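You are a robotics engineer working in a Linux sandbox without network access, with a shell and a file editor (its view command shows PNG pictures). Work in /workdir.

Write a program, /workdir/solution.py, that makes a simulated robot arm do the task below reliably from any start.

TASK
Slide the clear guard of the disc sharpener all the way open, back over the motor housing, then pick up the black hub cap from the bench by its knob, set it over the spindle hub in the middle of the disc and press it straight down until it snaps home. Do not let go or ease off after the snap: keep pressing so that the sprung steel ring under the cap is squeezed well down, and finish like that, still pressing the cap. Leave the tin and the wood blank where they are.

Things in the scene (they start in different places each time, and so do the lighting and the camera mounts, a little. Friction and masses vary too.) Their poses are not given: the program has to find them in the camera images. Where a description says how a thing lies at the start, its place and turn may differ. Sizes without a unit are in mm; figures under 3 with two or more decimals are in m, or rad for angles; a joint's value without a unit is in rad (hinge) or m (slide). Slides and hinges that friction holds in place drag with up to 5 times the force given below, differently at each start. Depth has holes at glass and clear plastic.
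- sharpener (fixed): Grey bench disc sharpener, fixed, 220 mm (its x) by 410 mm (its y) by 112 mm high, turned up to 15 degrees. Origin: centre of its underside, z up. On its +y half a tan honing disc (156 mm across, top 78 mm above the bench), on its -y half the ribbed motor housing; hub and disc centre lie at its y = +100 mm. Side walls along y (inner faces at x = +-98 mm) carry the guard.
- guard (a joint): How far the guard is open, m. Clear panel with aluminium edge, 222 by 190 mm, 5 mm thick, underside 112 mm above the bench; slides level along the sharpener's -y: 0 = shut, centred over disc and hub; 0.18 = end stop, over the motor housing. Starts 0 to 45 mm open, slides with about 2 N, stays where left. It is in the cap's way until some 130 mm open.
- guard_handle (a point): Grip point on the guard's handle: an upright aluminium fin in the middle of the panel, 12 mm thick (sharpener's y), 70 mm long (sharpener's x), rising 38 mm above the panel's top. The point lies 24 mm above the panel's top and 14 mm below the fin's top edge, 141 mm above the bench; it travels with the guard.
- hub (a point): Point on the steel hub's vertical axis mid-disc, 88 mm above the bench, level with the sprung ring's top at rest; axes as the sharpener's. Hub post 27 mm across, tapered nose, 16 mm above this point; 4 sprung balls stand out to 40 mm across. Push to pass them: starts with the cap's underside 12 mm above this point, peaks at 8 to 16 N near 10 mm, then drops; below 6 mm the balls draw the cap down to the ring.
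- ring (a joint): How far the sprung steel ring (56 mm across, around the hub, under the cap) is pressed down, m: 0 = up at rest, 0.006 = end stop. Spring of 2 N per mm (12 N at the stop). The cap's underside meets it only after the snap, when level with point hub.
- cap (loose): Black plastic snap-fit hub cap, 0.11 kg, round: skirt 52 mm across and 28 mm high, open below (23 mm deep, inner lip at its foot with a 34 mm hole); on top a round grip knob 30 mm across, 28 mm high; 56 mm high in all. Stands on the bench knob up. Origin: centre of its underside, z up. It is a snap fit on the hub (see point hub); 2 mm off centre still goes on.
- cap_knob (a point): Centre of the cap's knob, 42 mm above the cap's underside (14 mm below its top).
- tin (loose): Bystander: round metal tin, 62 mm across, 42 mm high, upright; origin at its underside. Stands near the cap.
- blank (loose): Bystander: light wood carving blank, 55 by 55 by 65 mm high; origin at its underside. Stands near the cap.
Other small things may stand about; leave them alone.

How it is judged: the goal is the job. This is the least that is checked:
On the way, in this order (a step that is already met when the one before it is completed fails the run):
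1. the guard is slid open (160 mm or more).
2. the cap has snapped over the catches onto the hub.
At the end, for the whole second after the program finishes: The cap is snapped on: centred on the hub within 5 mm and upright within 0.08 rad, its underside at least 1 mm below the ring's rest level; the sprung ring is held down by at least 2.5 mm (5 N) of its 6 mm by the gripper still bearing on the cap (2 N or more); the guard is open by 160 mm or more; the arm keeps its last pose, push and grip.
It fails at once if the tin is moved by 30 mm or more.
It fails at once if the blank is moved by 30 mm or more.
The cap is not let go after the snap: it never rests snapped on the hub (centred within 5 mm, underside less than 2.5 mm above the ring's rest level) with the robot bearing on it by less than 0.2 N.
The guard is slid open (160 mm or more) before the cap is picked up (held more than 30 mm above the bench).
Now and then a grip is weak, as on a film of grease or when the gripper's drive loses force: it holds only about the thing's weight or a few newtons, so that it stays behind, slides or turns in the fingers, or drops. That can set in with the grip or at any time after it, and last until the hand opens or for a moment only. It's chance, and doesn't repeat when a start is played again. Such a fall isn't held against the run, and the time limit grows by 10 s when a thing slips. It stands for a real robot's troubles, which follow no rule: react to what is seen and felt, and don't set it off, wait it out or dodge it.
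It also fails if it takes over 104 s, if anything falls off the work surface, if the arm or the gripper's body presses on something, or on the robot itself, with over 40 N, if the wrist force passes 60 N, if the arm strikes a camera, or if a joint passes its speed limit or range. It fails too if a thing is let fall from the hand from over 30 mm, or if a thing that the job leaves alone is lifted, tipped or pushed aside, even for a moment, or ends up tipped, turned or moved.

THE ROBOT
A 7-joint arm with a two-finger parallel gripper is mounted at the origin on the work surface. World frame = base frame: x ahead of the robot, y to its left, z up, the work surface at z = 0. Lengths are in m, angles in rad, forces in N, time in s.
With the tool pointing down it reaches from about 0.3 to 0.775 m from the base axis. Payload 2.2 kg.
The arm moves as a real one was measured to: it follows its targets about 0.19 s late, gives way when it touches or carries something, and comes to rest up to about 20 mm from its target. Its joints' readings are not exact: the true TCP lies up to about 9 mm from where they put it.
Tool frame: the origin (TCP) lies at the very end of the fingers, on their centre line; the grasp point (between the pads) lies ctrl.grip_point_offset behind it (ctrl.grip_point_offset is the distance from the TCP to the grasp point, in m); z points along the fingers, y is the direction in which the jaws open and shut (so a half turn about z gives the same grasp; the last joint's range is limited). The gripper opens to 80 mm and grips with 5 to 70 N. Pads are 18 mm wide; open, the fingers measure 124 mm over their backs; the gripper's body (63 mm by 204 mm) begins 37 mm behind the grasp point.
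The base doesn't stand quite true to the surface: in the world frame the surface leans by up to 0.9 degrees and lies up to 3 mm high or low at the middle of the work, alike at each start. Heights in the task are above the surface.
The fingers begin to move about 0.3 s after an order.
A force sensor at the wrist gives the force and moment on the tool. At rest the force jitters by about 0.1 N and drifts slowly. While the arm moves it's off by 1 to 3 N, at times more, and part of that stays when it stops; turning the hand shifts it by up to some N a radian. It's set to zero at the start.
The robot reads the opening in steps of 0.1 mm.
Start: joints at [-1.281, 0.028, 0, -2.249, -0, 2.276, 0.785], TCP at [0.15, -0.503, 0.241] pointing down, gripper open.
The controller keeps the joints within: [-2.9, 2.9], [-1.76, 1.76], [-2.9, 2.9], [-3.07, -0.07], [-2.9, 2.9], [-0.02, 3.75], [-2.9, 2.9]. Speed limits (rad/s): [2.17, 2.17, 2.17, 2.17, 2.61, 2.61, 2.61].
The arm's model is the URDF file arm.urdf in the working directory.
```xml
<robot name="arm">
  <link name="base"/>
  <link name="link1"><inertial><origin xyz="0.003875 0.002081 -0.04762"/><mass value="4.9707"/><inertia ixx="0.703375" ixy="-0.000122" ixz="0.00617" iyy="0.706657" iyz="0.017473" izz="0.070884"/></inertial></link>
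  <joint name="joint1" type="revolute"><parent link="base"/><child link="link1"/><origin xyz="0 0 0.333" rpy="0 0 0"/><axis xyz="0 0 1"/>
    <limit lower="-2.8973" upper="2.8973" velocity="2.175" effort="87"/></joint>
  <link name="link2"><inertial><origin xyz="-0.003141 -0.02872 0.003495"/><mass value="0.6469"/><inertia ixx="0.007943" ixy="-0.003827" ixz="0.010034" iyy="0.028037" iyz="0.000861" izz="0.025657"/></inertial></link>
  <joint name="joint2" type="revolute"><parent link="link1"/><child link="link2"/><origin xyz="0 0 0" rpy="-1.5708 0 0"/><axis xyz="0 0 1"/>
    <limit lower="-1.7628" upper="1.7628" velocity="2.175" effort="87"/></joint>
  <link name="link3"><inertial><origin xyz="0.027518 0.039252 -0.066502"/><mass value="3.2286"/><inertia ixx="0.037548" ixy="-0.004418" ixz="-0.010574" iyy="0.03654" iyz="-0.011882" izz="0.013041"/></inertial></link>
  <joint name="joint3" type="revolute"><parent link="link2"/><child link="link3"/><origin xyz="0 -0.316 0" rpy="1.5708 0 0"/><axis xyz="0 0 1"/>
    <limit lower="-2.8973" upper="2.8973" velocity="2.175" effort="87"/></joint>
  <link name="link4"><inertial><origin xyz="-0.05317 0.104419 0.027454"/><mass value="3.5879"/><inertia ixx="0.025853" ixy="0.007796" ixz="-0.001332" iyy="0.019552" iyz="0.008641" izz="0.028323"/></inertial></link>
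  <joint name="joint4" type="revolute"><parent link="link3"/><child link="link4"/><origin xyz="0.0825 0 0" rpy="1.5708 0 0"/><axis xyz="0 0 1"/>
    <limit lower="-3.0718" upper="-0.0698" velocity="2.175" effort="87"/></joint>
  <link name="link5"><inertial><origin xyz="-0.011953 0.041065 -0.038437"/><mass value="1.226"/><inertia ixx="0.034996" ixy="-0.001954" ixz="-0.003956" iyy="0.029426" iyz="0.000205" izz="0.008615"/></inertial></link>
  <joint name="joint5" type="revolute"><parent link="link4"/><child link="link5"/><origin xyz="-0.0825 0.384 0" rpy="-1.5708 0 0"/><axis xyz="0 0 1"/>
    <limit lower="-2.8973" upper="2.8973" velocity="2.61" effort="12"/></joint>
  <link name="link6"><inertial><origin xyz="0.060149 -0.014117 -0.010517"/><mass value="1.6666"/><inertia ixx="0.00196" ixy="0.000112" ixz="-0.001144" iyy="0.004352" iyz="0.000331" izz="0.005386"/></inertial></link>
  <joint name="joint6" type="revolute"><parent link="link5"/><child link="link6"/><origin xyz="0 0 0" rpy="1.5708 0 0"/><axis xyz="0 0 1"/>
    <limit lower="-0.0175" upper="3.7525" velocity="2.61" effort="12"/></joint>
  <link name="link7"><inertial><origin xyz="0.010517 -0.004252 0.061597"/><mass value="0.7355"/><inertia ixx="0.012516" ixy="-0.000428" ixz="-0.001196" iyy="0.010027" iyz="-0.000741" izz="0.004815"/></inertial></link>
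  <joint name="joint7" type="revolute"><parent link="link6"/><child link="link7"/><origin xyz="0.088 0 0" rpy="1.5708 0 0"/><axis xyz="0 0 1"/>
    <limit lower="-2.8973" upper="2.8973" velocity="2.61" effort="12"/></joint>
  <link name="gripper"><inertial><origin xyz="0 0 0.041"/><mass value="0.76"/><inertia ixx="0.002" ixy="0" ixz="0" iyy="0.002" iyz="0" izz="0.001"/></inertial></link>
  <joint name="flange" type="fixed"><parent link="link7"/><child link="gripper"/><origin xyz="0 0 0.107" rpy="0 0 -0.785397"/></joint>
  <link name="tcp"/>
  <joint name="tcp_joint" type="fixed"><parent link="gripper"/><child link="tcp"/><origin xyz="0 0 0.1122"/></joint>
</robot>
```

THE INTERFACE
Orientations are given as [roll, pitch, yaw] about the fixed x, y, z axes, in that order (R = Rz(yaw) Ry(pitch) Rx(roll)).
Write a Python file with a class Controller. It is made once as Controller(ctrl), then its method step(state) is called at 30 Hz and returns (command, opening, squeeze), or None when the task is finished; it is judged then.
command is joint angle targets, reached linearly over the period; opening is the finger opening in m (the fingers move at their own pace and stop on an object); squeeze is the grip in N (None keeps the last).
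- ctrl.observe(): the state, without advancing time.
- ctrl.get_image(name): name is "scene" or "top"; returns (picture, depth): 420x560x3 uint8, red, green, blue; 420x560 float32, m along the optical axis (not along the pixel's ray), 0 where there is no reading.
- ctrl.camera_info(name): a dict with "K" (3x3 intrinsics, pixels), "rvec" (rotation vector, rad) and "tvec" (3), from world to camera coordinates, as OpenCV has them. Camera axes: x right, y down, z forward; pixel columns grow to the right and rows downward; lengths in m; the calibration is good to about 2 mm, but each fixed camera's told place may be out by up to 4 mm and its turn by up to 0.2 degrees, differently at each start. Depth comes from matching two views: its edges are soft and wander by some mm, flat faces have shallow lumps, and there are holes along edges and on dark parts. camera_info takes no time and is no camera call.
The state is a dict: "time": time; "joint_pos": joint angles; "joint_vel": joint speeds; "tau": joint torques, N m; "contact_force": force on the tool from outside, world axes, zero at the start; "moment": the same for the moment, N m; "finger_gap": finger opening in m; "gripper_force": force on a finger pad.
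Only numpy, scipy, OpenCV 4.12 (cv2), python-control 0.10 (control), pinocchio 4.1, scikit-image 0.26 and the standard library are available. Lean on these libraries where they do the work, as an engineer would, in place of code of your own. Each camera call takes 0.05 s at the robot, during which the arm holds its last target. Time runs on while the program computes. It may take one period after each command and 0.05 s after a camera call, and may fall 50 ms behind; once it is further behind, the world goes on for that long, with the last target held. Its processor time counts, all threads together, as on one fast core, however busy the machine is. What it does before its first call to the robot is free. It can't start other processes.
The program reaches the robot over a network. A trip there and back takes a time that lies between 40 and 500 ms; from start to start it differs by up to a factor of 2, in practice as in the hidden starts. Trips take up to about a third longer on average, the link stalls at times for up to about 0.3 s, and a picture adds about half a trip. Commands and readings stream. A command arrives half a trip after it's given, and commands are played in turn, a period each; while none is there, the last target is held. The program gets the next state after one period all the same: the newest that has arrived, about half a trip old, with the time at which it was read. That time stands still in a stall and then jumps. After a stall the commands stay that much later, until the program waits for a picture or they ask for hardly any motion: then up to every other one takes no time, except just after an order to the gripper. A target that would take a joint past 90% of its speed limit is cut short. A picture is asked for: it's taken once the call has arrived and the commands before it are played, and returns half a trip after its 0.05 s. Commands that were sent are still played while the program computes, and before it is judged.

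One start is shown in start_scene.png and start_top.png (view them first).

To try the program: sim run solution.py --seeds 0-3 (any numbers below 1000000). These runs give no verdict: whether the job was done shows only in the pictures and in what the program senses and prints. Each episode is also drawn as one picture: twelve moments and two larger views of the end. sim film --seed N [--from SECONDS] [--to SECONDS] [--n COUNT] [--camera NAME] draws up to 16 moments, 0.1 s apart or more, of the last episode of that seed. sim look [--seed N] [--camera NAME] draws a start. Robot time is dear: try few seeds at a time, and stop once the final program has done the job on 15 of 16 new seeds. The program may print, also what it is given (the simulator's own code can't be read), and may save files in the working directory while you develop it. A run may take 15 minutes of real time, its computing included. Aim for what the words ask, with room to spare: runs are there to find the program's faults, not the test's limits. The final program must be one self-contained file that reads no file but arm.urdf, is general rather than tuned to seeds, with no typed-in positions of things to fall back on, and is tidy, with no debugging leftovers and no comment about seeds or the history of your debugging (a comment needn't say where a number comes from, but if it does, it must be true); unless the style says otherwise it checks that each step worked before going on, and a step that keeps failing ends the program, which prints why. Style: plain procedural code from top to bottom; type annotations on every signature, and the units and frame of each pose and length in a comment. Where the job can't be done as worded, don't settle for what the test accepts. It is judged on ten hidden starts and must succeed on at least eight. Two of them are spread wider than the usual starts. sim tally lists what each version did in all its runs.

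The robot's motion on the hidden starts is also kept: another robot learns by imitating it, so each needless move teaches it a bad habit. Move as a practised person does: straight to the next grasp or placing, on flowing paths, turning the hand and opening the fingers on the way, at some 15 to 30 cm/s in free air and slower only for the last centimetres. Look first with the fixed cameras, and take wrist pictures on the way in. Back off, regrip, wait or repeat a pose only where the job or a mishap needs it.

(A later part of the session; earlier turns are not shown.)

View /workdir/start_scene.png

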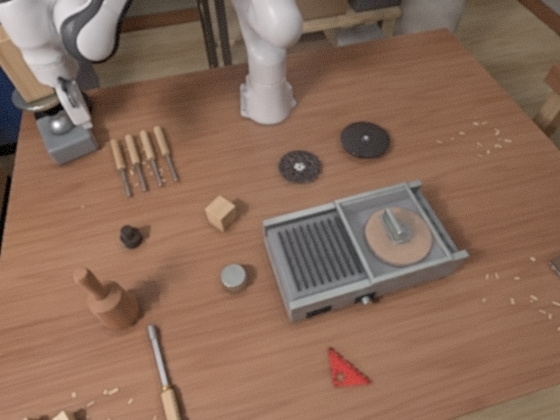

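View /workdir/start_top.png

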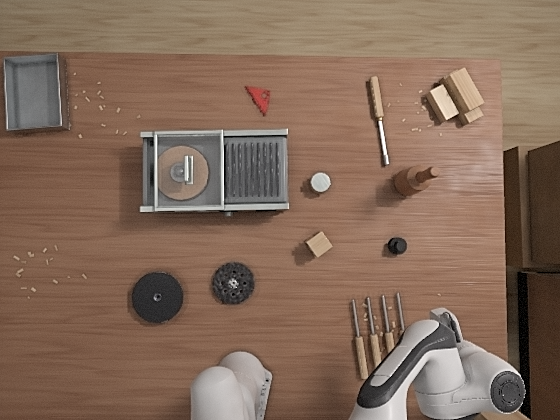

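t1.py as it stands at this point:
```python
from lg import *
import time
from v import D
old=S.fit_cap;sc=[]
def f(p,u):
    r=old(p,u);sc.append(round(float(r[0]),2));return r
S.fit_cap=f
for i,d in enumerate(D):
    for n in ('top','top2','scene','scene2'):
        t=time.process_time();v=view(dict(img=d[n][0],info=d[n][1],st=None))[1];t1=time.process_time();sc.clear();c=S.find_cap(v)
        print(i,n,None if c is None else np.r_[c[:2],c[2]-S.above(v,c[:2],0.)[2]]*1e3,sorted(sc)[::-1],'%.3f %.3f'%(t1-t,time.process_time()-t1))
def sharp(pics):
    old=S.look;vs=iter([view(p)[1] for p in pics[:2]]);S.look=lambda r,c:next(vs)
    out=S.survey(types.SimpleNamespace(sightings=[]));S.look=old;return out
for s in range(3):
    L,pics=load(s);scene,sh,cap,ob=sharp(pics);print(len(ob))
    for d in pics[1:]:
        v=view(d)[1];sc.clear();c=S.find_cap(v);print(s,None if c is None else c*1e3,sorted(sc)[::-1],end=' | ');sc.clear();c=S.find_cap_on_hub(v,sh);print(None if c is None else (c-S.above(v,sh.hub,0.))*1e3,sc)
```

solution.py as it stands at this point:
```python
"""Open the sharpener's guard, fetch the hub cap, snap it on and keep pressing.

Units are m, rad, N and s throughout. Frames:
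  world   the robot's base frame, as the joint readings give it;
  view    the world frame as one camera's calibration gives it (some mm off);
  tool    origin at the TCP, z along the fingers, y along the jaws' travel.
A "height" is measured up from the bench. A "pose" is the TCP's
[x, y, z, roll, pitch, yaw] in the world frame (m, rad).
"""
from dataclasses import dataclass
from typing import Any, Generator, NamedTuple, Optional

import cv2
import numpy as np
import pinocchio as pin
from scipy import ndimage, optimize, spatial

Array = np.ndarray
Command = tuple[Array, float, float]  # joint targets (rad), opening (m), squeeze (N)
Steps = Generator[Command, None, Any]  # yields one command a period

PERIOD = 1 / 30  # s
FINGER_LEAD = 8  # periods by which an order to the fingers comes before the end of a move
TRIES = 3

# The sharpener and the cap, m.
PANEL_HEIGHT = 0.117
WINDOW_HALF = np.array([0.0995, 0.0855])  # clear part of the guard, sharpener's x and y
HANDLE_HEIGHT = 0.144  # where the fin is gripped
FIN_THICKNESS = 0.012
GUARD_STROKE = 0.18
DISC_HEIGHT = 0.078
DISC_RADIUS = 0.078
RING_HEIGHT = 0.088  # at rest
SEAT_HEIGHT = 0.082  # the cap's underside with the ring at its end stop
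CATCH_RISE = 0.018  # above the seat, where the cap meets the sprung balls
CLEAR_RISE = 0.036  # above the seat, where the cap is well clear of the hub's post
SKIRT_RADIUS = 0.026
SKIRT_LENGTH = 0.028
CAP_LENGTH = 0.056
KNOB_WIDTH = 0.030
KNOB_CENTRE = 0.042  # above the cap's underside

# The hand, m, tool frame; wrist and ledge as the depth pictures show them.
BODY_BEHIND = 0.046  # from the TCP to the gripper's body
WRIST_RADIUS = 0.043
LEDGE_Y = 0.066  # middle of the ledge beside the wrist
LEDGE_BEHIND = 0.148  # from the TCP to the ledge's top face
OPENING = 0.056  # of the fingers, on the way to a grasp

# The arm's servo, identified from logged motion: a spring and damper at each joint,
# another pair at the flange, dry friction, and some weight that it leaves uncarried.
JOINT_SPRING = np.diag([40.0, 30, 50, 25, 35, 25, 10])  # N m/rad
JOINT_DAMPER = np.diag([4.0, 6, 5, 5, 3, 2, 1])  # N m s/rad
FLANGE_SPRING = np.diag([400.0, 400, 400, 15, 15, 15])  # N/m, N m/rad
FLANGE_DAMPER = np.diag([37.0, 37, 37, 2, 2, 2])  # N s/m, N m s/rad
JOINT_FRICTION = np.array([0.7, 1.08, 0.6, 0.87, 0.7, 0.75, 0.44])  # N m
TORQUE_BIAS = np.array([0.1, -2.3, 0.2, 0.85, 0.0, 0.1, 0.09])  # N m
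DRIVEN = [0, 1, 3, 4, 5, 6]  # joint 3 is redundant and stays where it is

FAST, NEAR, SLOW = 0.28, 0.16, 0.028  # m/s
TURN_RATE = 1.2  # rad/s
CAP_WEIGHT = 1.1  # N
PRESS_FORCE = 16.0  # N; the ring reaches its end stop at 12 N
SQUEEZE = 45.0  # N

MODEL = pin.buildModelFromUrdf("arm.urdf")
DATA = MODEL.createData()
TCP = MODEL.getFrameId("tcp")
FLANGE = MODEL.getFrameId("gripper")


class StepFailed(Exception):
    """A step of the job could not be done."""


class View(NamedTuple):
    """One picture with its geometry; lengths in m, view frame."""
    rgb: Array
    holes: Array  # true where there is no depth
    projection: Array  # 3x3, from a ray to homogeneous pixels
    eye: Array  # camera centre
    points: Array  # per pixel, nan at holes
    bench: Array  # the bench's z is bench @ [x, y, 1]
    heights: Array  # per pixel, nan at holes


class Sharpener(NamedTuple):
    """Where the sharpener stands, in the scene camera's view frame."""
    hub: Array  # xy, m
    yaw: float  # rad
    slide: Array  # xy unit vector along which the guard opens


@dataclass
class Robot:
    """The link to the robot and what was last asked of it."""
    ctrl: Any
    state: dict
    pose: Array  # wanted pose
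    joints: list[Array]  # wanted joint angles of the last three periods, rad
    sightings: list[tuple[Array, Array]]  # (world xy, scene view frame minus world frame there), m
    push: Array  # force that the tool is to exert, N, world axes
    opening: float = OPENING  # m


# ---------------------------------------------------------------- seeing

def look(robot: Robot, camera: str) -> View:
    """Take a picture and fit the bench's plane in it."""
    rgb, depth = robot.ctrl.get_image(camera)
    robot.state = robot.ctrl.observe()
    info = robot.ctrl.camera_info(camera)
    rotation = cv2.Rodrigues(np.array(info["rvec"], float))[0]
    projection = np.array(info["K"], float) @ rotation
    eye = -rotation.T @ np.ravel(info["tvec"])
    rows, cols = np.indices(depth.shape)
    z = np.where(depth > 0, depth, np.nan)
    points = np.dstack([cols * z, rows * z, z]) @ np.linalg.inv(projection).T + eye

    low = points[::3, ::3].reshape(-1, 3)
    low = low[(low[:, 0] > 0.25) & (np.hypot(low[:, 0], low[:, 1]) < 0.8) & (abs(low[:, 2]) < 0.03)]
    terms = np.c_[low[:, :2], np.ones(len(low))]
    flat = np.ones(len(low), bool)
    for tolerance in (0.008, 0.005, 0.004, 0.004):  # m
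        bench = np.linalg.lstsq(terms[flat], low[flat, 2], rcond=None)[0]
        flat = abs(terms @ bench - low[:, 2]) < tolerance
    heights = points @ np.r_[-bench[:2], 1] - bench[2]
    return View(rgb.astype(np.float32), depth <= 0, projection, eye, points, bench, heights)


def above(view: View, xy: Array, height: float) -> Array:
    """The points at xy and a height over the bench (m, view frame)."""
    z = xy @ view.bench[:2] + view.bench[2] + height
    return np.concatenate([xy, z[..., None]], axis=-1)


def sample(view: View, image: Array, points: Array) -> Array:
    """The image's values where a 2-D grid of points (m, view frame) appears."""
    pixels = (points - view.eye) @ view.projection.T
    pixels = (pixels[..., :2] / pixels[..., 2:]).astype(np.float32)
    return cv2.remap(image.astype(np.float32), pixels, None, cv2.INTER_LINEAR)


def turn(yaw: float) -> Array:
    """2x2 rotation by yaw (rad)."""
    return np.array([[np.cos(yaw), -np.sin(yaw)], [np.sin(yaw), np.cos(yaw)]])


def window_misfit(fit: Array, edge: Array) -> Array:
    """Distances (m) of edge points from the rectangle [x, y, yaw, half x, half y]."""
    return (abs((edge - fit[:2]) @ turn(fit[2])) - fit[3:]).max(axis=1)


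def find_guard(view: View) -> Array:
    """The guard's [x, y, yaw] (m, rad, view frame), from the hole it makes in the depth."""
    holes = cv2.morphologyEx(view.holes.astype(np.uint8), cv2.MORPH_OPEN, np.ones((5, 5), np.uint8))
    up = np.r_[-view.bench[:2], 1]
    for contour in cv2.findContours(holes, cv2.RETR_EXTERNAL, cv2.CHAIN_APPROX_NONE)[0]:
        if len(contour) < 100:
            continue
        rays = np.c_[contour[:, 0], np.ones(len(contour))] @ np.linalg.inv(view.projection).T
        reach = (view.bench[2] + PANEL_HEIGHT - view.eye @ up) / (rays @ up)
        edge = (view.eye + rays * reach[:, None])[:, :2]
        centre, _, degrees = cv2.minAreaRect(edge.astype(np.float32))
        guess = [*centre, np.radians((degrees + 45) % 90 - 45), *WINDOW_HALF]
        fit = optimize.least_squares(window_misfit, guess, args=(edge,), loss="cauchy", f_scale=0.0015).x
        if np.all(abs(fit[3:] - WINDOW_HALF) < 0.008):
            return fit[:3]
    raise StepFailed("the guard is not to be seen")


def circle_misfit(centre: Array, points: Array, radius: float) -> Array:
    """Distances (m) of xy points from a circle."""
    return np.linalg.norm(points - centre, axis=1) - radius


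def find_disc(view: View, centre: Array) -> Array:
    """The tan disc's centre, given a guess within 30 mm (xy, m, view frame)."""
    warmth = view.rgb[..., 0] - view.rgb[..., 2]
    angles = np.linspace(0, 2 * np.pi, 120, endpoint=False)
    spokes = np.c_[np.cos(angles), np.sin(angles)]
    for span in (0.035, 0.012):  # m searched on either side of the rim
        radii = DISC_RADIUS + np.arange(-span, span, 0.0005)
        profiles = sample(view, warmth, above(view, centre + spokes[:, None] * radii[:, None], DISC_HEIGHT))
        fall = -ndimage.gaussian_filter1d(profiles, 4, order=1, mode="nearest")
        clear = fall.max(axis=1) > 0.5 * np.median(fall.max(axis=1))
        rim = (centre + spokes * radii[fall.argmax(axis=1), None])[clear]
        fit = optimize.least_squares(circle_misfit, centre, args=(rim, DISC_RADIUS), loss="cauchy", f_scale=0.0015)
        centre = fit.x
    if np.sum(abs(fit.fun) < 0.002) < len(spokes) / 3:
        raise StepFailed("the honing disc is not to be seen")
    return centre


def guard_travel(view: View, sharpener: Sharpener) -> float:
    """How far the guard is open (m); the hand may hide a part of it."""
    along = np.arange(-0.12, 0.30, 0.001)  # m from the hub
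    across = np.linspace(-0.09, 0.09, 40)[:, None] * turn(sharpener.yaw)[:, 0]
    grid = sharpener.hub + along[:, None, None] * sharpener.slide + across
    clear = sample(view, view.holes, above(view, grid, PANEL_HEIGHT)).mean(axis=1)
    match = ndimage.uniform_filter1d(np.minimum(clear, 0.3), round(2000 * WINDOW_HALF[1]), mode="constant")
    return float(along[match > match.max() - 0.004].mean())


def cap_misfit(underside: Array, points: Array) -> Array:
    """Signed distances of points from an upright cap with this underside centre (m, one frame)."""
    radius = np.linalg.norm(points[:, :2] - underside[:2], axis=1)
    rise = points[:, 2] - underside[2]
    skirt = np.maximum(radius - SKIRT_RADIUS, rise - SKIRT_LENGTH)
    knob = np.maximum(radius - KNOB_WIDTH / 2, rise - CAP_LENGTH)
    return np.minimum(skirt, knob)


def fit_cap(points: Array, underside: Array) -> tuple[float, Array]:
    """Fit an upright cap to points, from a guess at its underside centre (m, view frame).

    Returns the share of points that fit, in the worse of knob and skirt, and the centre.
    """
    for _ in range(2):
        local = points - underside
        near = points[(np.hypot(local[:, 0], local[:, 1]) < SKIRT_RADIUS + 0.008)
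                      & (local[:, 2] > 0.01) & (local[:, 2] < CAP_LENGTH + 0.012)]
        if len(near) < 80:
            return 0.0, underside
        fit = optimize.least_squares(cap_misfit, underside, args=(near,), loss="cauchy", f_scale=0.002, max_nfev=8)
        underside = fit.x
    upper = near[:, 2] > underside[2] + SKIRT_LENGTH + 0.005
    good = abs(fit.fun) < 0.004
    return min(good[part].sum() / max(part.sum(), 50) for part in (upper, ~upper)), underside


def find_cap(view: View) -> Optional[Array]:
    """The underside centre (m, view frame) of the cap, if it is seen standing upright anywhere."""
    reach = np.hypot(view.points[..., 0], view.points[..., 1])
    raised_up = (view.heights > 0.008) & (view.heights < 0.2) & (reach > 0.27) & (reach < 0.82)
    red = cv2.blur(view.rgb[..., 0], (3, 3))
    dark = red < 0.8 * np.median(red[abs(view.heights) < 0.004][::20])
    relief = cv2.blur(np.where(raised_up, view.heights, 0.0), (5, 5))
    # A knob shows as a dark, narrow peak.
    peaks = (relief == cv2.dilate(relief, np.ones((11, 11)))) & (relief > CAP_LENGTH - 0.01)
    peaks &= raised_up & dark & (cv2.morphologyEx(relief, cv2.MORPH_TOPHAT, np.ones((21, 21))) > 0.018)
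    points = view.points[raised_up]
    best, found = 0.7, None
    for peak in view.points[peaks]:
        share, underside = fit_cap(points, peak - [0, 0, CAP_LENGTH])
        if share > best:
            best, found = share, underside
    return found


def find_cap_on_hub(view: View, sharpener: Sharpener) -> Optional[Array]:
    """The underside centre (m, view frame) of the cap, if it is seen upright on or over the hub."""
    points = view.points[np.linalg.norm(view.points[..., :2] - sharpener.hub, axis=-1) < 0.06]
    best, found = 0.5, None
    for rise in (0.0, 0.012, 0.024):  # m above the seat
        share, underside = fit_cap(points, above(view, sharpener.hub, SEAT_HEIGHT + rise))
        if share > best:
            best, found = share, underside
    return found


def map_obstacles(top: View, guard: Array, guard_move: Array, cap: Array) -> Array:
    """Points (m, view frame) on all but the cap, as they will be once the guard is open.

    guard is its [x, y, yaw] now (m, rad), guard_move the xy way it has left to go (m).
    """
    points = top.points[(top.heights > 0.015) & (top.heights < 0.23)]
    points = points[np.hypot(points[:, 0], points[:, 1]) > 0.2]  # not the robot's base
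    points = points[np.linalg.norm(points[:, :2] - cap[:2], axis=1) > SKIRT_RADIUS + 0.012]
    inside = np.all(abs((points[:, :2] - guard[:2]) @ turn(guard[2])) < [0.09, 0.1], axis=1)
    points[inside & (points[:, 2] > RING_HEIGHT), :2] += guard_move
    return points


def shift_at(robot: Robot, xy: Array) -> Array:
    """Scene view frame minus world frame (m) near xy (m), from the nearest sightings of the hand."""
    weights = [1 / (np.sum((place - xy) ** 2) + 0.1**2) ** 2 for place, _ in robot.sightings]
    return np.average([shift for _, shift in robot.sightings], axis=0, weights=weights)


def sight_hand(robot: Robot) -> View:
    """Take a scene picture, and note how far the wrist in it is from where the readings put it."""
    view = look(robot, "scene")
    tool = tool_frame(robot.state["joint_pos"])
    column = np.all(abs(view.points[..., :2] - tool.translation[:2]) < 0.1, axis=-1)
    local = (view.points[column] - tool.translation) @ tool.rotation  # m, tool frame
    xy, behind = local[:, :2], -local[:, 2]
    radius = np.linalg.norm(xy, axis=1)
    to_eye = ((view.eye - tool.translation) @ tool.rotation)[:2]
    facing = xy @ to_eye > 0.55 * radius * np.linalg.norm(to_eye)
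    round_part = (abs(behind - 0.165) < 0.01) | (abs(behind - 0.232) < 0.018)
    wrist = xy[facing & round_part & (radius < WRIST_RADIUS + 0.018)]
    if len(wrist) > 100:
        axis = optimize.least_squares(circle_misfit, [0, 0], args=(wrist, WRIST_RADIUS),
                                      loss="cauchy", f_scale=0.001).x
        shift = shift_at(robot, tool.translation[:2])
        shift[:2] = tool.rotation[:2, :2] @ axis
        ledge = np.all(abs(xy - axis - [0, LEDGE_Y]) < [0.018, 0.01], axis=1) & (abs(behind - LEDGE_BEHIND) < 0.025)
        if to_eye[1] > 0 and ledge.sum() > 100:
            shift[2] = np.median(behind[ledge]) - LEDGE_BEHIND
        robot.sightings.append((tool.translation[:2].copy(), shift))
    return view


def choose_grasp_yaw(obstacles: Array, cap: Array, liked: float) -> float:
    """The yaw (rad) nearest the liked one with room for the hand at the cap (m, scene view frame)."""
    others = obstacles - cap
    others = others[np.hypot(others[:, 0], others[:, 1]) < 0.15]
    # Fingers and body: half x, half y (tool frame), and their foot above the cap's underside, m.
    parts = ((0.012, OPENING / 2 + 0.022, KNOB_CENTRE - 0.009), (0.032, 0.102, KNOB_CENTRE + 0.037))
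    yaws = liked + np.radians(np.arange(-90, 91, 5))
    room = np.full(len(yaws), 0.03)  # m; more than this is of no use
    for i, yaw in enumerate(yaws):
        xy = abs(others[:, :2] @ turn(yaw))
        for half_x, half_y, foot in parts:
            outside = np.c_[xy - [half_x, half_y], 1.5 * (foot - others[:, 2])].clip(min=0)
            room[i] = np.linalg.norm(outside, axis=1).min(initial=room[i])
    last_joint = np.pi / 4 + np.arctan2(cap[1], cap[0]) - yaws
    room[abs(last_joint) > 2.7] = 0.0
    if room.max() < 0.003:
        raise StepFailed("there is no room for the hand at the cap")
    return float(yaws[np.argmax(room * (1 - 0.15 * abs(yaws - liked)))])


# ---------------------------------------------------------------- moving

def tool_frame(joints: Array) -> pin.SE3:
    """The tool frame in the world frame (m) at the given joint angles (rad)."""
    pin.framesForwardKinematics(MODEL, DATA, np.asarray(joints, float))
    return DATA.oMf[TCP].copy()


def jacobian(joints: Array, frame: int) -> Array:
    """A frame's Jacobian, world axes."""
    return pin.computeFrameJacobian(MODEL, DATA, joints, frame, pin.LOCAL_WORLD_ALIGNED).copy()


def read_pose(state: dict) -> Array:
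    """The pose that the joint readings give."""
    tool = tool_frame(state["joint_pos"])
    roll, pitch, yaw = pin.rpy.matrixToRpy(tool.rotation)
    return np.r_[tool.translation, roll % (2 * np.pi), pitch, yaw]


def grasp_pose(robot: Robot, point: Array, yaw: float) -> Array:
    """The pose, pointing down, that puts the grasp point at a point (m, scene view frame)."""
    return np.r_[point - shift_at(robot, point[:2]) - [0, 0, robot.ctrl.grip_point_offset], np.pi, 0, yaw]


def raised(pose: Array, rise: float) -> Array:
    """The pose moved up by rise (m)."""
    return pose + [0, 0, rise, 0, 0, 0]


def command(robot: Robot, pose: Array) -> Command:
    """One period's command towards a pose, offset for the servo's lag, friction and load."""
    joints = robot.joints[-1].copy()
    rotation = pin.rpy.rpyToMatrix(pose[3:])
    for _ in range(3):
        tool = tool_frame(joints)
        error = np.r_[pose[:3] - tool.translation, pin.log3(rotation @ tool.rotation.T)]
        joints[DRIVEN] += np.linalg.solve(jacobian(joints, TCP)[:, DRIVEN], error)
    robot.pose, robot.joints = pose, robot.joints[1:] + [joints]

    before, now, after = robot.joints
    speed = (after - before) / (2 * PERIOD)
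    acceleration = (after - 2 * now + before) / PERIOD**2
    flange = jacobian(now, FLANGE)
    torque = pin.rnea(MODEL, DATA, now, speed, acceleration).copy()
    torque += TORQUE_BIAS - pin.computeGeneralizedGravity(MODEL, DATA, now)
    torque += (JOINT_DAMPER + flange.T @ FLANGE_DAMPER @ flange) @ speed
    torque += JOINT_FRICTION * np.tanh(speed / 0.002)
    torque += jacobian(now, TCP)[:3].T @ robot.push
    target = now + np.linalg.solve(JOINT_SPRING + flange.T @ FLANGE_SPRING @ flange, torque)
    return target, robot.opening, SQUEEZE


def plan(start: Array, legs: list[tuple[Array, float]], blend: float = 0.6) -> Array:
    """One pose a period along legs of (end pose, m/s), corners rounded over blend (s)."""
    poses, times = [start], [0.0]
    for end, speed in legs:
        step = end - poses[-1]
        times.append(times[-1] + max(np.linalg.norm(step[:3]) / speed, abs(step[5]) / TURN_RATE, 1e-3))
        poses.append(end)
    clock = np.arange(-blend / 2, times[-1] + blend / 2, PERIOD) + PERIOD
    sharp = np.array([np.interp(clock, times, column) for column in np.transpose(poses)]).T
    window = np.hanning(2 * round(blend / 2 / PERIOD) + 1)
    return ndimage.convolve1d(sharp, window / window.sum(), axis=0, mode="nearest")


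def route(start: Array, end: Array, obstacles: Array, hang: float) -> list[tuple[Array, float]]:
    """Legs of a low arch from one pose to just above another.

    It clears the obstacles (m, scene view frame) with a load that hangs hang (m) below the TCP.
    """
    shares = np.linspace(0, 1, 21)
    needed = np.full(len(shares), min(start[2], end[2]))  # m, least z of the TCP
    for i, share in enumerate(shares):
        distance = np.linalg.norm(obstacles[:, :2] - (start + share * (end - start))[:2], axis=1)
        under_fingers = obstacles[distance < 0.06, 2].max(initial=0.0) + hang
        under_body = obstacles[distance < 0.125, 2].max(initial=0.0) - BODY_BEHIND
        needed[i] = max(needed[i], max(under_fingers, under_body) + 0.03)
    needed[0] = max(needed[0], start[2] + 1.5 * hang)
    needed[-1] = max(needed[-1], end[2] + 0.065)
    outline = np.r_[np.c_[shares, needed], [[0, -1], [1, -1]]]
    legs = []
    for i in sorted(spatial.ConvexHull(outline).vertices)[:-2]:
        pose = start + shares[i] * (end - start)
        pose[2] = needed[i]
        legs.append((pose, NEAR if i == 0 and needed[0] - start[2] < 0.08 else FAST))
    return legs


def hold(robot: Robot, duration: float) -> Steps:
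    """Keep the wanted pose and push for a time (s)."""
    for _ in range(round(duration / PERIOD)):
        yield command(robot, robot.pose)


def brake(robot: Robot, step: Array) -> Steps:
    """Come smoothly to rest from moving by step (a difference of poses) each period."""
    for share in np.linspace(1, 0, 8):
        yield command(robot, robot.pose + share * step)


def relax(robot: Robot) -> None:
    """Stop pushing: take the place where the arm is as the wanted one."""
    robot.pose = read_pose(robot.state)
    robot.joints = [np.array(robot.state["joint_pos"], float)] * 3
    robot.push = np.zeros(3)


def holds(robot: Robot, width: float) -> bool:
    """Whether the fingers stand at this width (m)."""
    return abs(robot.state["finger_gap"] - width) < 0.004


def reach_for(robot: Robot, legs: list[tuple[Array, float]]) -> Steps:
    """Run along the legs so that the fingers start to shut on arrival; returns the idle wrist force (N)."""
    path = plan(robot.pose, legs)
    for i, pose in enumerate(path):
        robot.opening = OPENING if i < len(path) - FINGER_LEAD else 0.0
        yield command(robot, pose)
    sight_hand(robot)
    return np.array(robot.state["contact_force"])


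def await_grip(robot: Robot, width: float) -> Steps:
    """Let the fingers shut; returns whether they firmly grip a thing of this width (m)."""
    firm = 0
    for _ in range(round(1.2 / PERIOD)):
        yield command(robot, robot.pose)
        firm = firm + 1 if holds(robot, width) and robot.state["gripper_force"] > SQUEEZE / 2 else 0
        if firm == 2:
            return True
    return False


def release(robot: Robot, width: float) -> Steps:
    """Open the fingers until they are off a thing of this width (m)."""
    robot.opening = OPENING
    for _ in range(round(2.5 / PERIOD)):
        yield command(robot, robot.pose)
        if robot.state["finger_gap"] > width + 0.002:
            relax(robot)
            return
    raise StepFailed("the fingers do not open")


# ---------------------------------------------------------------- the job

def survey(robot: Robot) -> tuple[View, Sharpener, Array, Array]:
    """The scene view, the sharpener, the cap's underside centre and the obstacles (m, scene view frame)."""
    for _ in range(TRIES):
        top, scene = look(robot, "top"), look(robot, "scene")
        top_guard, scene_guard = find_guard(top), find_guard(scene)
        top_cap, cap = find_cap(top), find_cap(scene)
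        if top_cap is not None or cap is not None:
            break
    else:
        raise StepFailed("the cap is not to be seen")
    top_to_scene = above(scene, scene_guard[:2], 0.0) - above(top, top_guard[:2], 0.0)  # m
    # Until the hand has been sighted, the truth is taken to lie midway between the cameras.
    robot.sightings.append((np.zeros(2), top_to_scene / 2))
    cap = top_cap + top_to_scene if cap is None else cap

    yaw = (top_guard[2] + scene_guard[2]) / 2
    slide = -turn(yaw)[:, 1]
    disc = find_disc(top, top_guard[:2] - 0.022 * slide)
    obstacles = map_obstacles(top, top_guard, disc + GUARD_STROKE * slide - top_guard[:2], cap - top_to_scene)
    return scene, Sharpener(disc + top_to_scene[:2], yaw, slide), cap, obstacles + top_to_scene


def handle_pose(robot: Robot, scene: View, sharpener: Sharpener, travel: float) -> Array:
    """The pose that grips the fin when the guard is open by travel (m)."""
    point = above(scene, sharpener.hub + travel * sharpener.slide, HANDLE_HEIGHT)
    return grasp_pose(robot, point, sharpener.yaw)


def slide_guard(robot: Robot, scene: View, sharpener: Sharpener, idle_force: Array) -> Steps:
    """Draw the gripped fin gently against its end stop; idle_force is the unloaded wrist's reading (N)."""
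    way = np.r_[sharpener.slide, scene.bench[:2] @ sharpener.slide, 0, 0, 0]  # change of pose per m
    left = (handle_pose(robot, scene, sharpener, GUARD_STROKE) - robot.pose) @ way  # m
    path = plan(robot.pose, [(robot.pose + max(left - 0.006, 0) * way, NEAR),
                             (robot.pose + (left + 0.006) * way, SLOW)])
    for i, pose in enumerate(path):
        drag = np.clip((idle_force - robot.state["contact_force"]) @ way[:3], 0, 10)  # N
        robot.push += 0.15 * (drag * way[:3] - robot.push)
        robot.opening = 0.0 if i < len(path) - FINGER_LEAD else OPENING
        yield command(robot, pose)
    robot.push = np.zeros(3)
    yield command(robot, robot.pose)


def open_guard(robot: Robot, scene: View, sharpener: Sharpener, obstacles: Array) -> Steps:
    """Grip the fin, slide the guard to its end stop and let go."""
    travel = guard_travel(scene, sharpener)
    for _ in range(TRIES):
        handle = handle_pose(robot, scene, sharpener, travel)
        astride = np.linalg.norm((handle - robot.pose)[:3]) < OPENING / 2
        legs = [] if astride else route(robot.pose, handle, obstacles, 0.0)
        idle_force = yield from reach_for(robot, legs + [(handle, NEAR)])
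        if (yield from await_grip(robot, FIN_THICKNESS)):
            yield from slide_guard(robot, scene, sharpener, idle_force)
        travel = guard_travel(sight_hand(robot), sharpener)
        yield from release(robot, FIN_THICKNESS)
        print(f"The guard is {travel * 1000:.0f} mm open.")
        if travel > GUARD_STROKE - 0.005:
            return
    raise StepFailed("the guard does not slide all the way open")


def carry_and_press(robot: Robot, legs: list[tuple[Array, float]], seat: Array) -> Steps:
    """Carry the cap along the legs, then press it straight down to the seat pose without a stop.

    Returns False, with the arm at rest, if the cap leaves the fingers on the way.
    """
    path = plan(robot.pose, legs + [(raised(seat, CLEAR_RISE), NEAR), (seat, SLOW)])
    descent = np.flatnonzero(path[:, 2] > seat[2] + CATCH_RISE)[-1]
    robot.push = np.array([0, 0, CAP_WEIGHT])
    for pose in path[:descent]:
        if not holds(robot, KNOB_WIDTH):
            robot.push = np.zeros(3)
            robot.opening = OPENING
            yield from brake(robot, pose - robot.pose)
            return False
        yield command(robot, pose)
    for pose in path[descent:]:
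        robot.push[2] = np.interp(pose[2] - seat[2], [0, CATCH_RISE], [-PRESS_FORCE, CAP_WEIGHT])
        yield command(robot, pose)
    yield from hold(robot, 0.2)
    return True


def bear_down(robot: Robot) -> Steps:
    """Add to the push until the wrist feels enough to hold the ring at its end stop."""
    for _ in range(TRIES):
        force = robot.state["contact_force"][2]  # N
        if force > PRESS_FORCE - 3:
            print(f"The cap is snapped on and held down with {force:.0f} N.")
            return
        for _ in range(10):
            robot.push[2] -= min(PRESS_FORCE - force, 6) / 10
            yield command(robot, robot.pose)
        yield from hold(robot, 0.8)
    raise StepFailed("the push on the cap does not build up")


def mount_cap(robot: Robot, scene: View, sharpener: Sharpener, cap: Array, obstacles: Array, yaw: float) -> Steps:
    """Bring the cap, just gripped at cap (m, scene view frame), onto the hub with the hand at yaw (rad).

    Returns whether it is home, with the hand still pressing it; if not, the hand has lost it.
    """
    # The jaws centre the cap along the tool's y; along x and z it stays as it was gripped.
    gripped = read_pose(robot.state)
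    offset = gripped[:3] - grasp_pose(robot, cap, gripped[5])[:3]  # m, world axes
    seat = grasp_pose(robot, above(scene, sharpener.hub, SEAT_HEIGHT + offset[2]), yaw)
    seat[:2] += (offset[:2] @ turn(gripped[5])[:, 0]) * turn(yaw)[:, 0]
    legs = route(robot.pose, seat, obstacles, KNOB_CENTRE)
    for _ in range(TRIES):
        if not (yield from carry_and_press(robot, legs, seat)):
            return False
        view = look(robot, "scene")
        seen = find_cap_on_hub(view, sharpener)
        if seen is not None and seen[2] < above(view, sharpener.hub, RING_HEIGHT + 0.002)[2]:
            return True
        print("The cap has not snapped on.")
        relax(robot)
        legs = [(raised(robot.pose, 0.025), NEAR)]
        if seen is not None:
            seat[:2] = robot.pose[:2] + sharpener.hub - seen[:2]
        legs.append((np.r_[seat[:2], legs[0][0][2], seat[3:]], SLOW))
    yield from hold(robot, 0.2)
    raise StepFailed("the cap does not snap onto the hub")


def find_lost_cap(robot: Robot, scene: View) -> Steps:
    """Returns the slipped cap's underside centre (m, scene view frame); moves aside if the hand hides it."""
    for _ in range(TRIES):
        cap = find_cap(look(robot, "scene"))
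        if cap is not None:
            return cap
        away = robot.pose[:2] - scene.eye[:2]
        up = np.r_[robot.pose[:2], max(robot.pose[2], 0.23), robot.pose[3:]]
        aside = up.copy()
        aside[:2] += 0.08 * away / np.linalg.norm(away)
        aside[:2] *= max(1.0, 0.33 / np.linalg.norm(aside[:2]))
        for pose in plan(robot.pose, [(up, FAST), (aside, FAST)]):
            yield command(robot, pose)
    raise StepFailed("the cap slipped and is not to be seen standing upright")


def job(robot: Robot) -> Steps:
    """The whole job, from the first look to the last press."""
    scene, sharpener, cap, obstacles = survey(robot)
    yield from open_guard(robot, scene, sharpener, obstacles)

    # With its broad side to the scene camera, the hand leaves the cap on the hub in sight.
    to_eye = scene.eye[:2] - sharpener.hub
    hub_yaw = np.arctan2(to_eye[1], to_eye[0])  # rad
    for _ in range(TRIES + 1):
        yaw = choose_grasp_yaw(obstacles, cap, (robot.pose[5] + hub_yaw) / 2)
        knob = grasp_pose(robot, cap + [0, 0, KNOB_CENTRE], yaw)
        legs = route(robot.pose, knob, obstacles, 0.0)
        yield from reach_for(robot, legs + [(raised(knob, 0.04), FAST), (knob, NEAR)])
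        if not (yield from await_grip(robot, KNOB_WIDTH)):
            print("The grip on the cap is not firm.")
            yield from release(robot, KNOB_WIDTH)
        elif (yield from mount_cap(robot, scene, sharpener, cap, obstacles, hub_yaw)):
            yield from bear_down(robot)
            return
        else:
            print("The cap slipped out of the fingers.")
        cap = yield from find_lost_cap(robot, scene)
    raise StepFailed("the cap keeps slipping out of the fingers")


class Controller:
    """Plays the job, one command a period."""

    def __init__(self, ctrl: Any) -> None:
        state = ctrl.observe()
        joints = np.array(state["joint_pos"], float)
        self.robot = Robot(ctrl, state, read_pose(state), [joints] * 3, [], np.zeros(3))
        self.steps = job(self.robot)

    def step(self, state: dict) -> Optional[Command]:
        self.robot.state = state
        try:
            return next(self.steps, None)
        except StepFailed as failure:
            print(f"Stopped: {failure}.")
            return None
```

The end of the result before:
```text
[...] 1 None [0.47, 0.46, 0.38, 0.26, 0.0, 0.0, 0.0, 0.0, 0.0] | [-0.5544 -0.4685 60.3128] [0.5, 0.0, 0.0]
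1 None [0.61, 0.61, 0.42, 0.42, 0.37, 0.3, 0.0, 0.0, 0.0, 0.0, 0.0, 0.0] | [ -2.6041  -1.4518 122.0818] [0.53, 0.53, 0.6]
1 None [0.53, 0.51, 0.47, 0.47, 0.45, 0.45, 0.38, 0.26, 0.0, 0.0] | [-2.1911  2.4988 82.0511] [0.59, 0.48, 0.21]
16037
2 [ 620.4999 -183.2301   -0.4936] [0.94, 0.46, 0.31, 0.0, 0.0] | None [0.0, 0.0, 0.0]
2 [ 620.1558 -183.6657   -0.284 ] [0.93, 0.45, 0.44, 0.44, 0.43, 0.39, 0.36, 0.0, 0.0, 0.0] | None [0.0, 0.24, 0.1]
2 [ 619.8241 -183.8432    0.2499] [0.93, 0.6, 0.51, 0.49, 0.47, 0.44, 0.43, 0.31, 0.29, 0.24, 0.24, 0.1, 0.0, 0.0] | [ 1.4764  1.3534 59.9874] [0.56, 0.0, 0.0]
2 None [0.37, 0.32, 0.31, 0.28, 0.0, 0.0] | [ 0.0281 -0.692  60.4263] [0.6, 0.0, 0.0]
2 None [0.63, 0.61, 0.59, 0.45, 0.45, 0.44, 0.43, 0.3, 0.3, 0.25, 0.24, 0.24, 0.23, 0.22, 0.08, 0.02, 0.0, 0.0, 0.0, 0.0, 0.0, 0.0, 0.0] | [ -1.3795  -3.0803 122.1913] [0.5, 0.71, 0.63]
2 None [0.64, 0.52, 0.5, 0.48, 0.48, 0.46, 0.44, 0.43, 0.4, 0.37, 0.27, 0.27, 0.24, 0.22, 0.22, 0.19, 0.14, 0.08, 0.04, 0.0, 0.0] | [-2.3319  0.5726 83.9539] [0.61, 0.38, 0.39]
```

```bash
cd /workdir; cat > ed.py <<'E'
s=open('solution.py').read()
def rep(a,b):
    global s
    assert s.count(a)==1,a
    s=s.replace(a,b)
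def block(a,b,new):
    global s
    i=s.index(a);j=s.index(b,i);s=s[:i]+new+s[j:]
def save(): open('solution.py','w').write(s)
E
python3 - <<'E'
from ed import *
rep('''    radius = np.linalg.norm(points[:, :2] - underside[:2], axis=1)
''','''    radius = np.linalg.norm(points[:, :2] - underside[:2], axis=1) + 0.0015  # soft depth edges slim it
''')
block("def find_cap(","def map_obstacles",'''def match_outline(view: View, underside: Array) -> Array:
    """Move the cap's underside centre (m, view frame) sideways onto its dark outline in the colour picture."""
    angles = np.linspace(0, 2 * np.pi, 48, endpoint=False)
    circle = np.c_[np.cos(angles), np.sin(angles), np.zeros(len(angles))]
    rims = ((SKIRT_RADIUS, 0.0), (SKIRT_RADIUS, SKIRT_LENGTH), (KNOB_WIDTH / 2, CAP_LENGTH))
    rays = np.vstack([underside + radius * circle + [0, 0, rise] for radius, rise in rims]) - view.eye
    cast = view.eye + rays * (underside[2] - view.eye[2]) / rays[:, 2:]
    corners = cast[spatial.ConvexHull(cast[:, :2]).vertices]
    outward = np.cross(np.roll(corners, -1, axis=0) - np.roll(corners, 1, axis=0), [0, 0, 1])
    outward *= 0.002 / np.linalg.norm(outward, axis=1, keepdims=True)
    moves = np.mgrid[-0.006:0.006:25j, -0.006:0.006:25j, 0:1].reshape(3, -1).T
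    outlines = corners + moves[:, None]
    contrast = sample(view, view.rgb[..., 0], outlines + outward) - sample(view, view.rgb[..., 0], outlines - outward)
    return underside + moves[contrast.sum(axis=1).argmax()]


def find_cap(view: View) -> Optional[Array]:
    """The underside centre (m, view frame) of the cap, if it is seen standing upright anywhere."""
    reach = np.hypot(view.points[..., 0], view.points[..., 1])
    standing = (view.heights > 0.008) & (view.heights < 0.2) & (reach > 0.27) & (reach < 0.82)
    red = cv2.blur(view.rgb[..., 0], (3, 3))
    dark = cv2.erode(red, np.ones((9, 9))) < 0.7 * np.median(red[abs(view.heights) < 0.004][::20])
    relief = cv2.blur(np.where(standing, view.heights, 0.0), (5, 5))
    # A knob shows as a dark, narrow peak.
    peaks = (relief == cv2.dilate(relief, np.ones((11, 11)))) & (relief > CAP_LENGTH - 0.015)
    peaks &= dark & (cv2.morphologyEx(relief, cv2.MORPH_TOPHAT, np.ones((21, 21))) > 0.018)
    best, found = 0.75, None
    for row, col in np.argwhere(peaks[20:-20, 20:-20]):
        patch = view.points[row:row + 41, col:col + 41]
        peak = np.nanmedian(patch[18:23, 18:23], axis=(0, 1))
        share, underside = fit_cap(patch.reshape(-1, 3), peak - [0, 0, CAP_LENGTH])
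        if share > best:
            best, found = share, underside
    return None if found is None else match_outline(view, found)


def find_held_cap(view: View, tcp: Array) -> Optional[Array]:
    """The underside centre of the cap, if it is seen upright under the TCP (both m, view frame).

    The hand must be broadside to the camera.
    """
    local = view.points - tcp
    sideways = np.cross(view.eye - tcp, [0, 0, 1])
    fingers = (abs(local @ sideways) > 0.011 * np.linalg.norm(sideways)) & (local[..., 2] > -0.005)
    points = view.points[~fingers & (np.linalg.norm(local, axis=-1) < 0.08)]
    best, found = 0.55, None
    for hang in (0.032, 0.044, 0.056):  # m
        share, underside = fit_cap(points, tcp - [0, 0, hang])
        if share > best:
            best, found = share, underside
    return found


''')
rep("(top.heights < 0.23)]","(top.heights < 0.23)][::2]")
block('''        seen = find_cap_on_hub''','''        print("The cap has not''','''        tcp = read_pose(robot.state)[:3]
        seen = find_held_cap(view, tcp + shift_at(robot, tcp[:2]))
        if seen is None:
            home = holds(robot, KNOB_WIDTH) and tcp[2] < seat[2] + 0.007
        else:
            home = np.all(abs(seen - above(view, sharpener.hub, SEAT_HEIGHT)) < 0.008)
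        if home:
            return True
''')
block('''        legs = route(robot.pose, knob''','''    raise StepFailed("the cap keeps''','''        yield from reach_for(robot, knob, obstacles)
        if (yield from await_grip(robot, KNOB_WIDTH)):
            if (yield from mount_cap(robot, scene, sharpener, cap, obstacles, hub_yaw)):
                yield from bear_down(robot)
                return
            print("The cap slipped out of the fingers.")
        elif holds(robot, KNOB_WIDTH):
            print("The grip on the cap is weak.")
            yield from release(robot, KNOB_WIDTH)
            continue
        else:
            print("The fingers missed the knob.")
            yield from release(robot, KNOB_WIDTH)
        cap = yield from find_lost_cap(robot, scene)
        yaw = choose_grasp_yaw(obstacles, cap, robot.pose[5])
''')
rep('''    for _ in range(TRIES + 1):
        yaw = choose_grasp_yaw(obstacles, cap, (robot.pose[5] + hub_yaw) / 2)
''','''    yaw = choose_grasp_yaw(obstacles, cap, (sharpener.yaw + hub_yaw) / 2)
    yield from open_guard(robot, scene, sharpener, obstacles)
    for _ in range(TRIES + 1):
''')
rep('''    yield from open_guard(robot, scene, sharpener, obstacles)

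''','')
block("        astride =","        if (yield from await_grip(robot, FIN","        idle_force = yield from reach_for(robot, handle, obstacles)\n")
block("def reach_for","    for i, pose",'''def reach_for(robot: Robot, goal: Array, obstacles: Array) -> Steps:
    """Go to a grasp pose, with the fingers starting to shut on arrival; returns the idle wrist force (N)."""
    legs = [(goal, NEAR)]
    if np.linalg.norm((goal - robot.pose)[:3]) > OPENING / 2:
        legs = route(robot.pose, goal, obstacles, 0.0) + [(raised(goal, 0.04), FAST)] + legs
    path = plan(robot.pose, legs)
''')
save()
E
python3 - <<'E'
s=open('t1.py').read()
i=s.index("    for d in pics[1:]")
s=s[:i]+'''    for d in pics[1:]:
        v=view(d)[1];sc.clear();c=S.find_cap(v);print(s,None if c is None else c*1e3,sorted(sc)[::-1][:3],end=' | ');sc.clear();c=S.find_held_cap(v,S.read_pose(d['st'])[:3]+[[-.002,-.003,.001],[-.001,-.003,-.006],[-.003,.001,-.005]][s]);print(None if c is None else (c-S.above(v,sh.hub,0.))*1e3,sc)
'''
open('t1.py','w').write(s.replace("old=S.fit_cap","np.set_printoptions(precision=1)\nold=S.fit_cap").replace("sorted(sc)[::-1],'","sorted(sc)[::-1][:3],'"))
E
OMP_NUM_THREADS=1 python3 t1.py
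```

```text
0 top [ 506.9 -240.6    0.3] [0.9, 0.46, 0.44] 0.042 0.130
0 top2 [ 506.8 -240.1    2.5] [0.88, 0.58, 0.44] 0.016 0.150
0 scene [ 501.6 -242.5    0.7] [0.92, 0.44, 0.43] 0.013 0.127
0 scene2 [ 501.2 -242.     0.3] [0.94, 0.46, 0.46] 0.013 0.117
1 top [ 454.7 -131.9   -0.8] [0.85, 0.61, 0.51] 0.009 0.080
1 top2 [ 454.7 -131.6   -0.4] [0.89, 0.59, 0.47] 0.010 0.112
1 scene [ 457.1 -137.     0.2] [0.94, 0.49, 0.48] 0.015 0.112
1 scene2 [ 457.3 -137.2   -0.5] [0.95, 0.49, 0.47] 0.010 0.136
2 top [ 626.7 -186.6    0.3] [0.87, 0.57, 0.52] 0.010 0.090
2 top2 [ 627.  -186.3   -0.3] [0.86, 0.59, 0.49] 0.008 0.100
2 scene [ 621.  -183.2    0.1] [0.87, 0.54, 0.45] 0.011 0.080
2 scene2 [ 621.6 -183.3    0.4] [0.89, 0.54, 0.47] 0.009 0.077
3 top [ 506.8 -222.8    0.8] [0.89, 0.55, 0.3] 0.010 0.063
3 top2 [ 506.6 -223.3    2.6] [0.82, 0.52, 0.36] 0.009 0.087
3 scene [ 507.2 -220.5    1.4] [0.91, 0.51, 0.43] 0.011 0.081
3 scene2 [ 507.4 -219.7    1.2] [0.9, 0.31, 0.3] 0.010 0.061
4 top [ 492.5 -442.8    0.6] [0.88, 0.46, 0.43] 0.011 0.113
4 top2 [ 492.5 -442.6   -0.5] [0.82, 0.44, 0.43] 0.009 0.108
4 scene [ 496.8 -439.7   -0.2] [0.92, 0.47, 0.46] 0.009 0.112
4 scene2 [ 496.6 -439.8   -0.4] [0.93, 0.54, 0.47] 0.010 0.129
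5 top [ 482.5 -403.7    1.7] [0.9, 0.45, 0.43] 0.010 0.071
5 top2 [ 482.7 -404.5   -2. ] [0.88, 0.52, 0.39] 0.013 0.092
5 scene [ 487.3 -405.1   -0.4] [0.92, 0.45, 0.43] 0.010 0.092
5 scene2 [ 486.6 -404.8   -0.7] [0.9, 0.43, 0.4] 0.011 0.079
6 top [ 440.8 -413.2    0.2] [0.86, 0.44, 0.44] 0.009 0.075
6 top2 [ 440.4 -413.4   -1.3] [0.8, 0.46, 0.41] 0.009 0.098
6 scene [ 444.  -411.    -1.6] [0.9, 0.49, 0.46] 0.009 0.112
6 scene2 [ 444.1 -411.1   -1.6] [0.92, 0.46, 0.46] 0.010 0.134
7 top [ 617.4 -355.4    0.7] [0.89, 0.4, 0.39] 0.009 0.081
7 top2 [ 617.6 -355.8   -0.9] [0.88, 0.46, 0.39] 0.009 0.070
7 scene [ 615.3 -353.4    0.6] [0.92, 0.39, 0.34] 0.009 0.048
7 scene2 [ 615.1 -353.3    1.3] [0.9, 0.51, 0.29] 0.010 0.051
8 top [ 364.4 -436.     1.2] [0.78, 0.42, 0.42] 0.010 0.156
8 top2 [ 364.6 -436.     0.4] [0.84, 0.45, 0.44] 0.009 0.161
8 scene [ 366.9 -434.6   -0.1] [0.9, 0.57, 0.44] 0.009 0.124
8 scene2 [ 367.  -434.3   -1.4] [0.92, 0.48, 0.44] 0.010 0.148
9 top [ 451.1 -165.8    0.2] [0.77, 0.53, 0.52] 0.011 0.141
9 top2 [ 450.7 -165.6    0.6] [0.79, 0.53, 0.5] 0.011 0.131
9 scene [ 443.8 -163.4   -0.3] [0.9, 0.45, 0.43] 0.009 0.081
9 scene2 [ 443.8 -162.6   -0.6] [0.92, 0.52, 0.48] 0.009 0.091
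8098
0 [ 501.2 -242.     5.9] [0.92, 0.47, 0.44] | None [0.0, 0.0, 0.0]
0 [ 502.1 -242.     6.2] [0.93, 0.44, 0.44] | [  4.5 -31.9  97.8] [0.69, 0.69, 0.69]
0 [ 501.1 -242.2    5.9] [0.89, 0.46, 0.43] | [ -29.  -174.9   94.5] [0.66, 0.66, 0.66]
0 None [0.71, 0.46, 0.44] | [ -90.8 -439.6   -3.7] [0.91, 0.75, 0.6]
0 None [0.56, 0.47, 0.45] | [ -0.9  -1.2 120.8] [0.89, 0.9, 0.49]
0 None [0.47, 0.46, 0.46] | [ 1.8  0.9 81.4] [0.89, 0.93, 0.61]
8178
1 [ 457.1 -137.2    0.6] [0.91, 0.54, 0.47] | None [0.0, 0.0, 0.0]
1 [ 457.6 -137.1   -0.4] [0.96, 0.49, 0.47] | [13.  -5.9 92.4] [0.57, 0.58, 0.0]
1 [ 457.1 -137.4    0. ] [0.9, 0.69, 0.49] | None [0.0, 0.0, 0.0]
1 None [0.6, 0.54, 0.54] | [ -80.6 -417.2   -5.5] [0.82, 0.64, 0.61]
1 None [0.62, 0.61, 0.58] | [ -2.1  -3.1 121.9] [0.92, 0.92, 0.54]
1 None [0.56, 0.53, 0.46] | [-1.4  1.  81.7] [0.89, 0.95, 0.65]
8019
2 [ 621.6 -183.4   -0.3] [0.87, 0.5, 0.48] | None [0.0, 0.0, 0.0]
2 [ 621.2 -183.4   -0.1] [0.87, 0.51, 0.46] | [  8.8 -26.7  94.1] [0.75, 0.76, 0.8]
2 [ 620.8 -181.6    0.5] [0.91, 0.57, 0.51] | [ -22.1 -176.6   94.7] [0.67, 0.66, 0.0]
2 None [0.58, 0.55, 0.54] | [  73.  -397.1  -22.9] [0.36, 0.4, 0.57]
2 None [0.58, 0.57, 0.57] | [ -0.9  -5.  122.6] [0.91, 0.91, 0.92]
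2 None [0.57, 0.46, 0.45] | [-1.  -0.7 83. ] [0.92, 0.92, 0.48]
```

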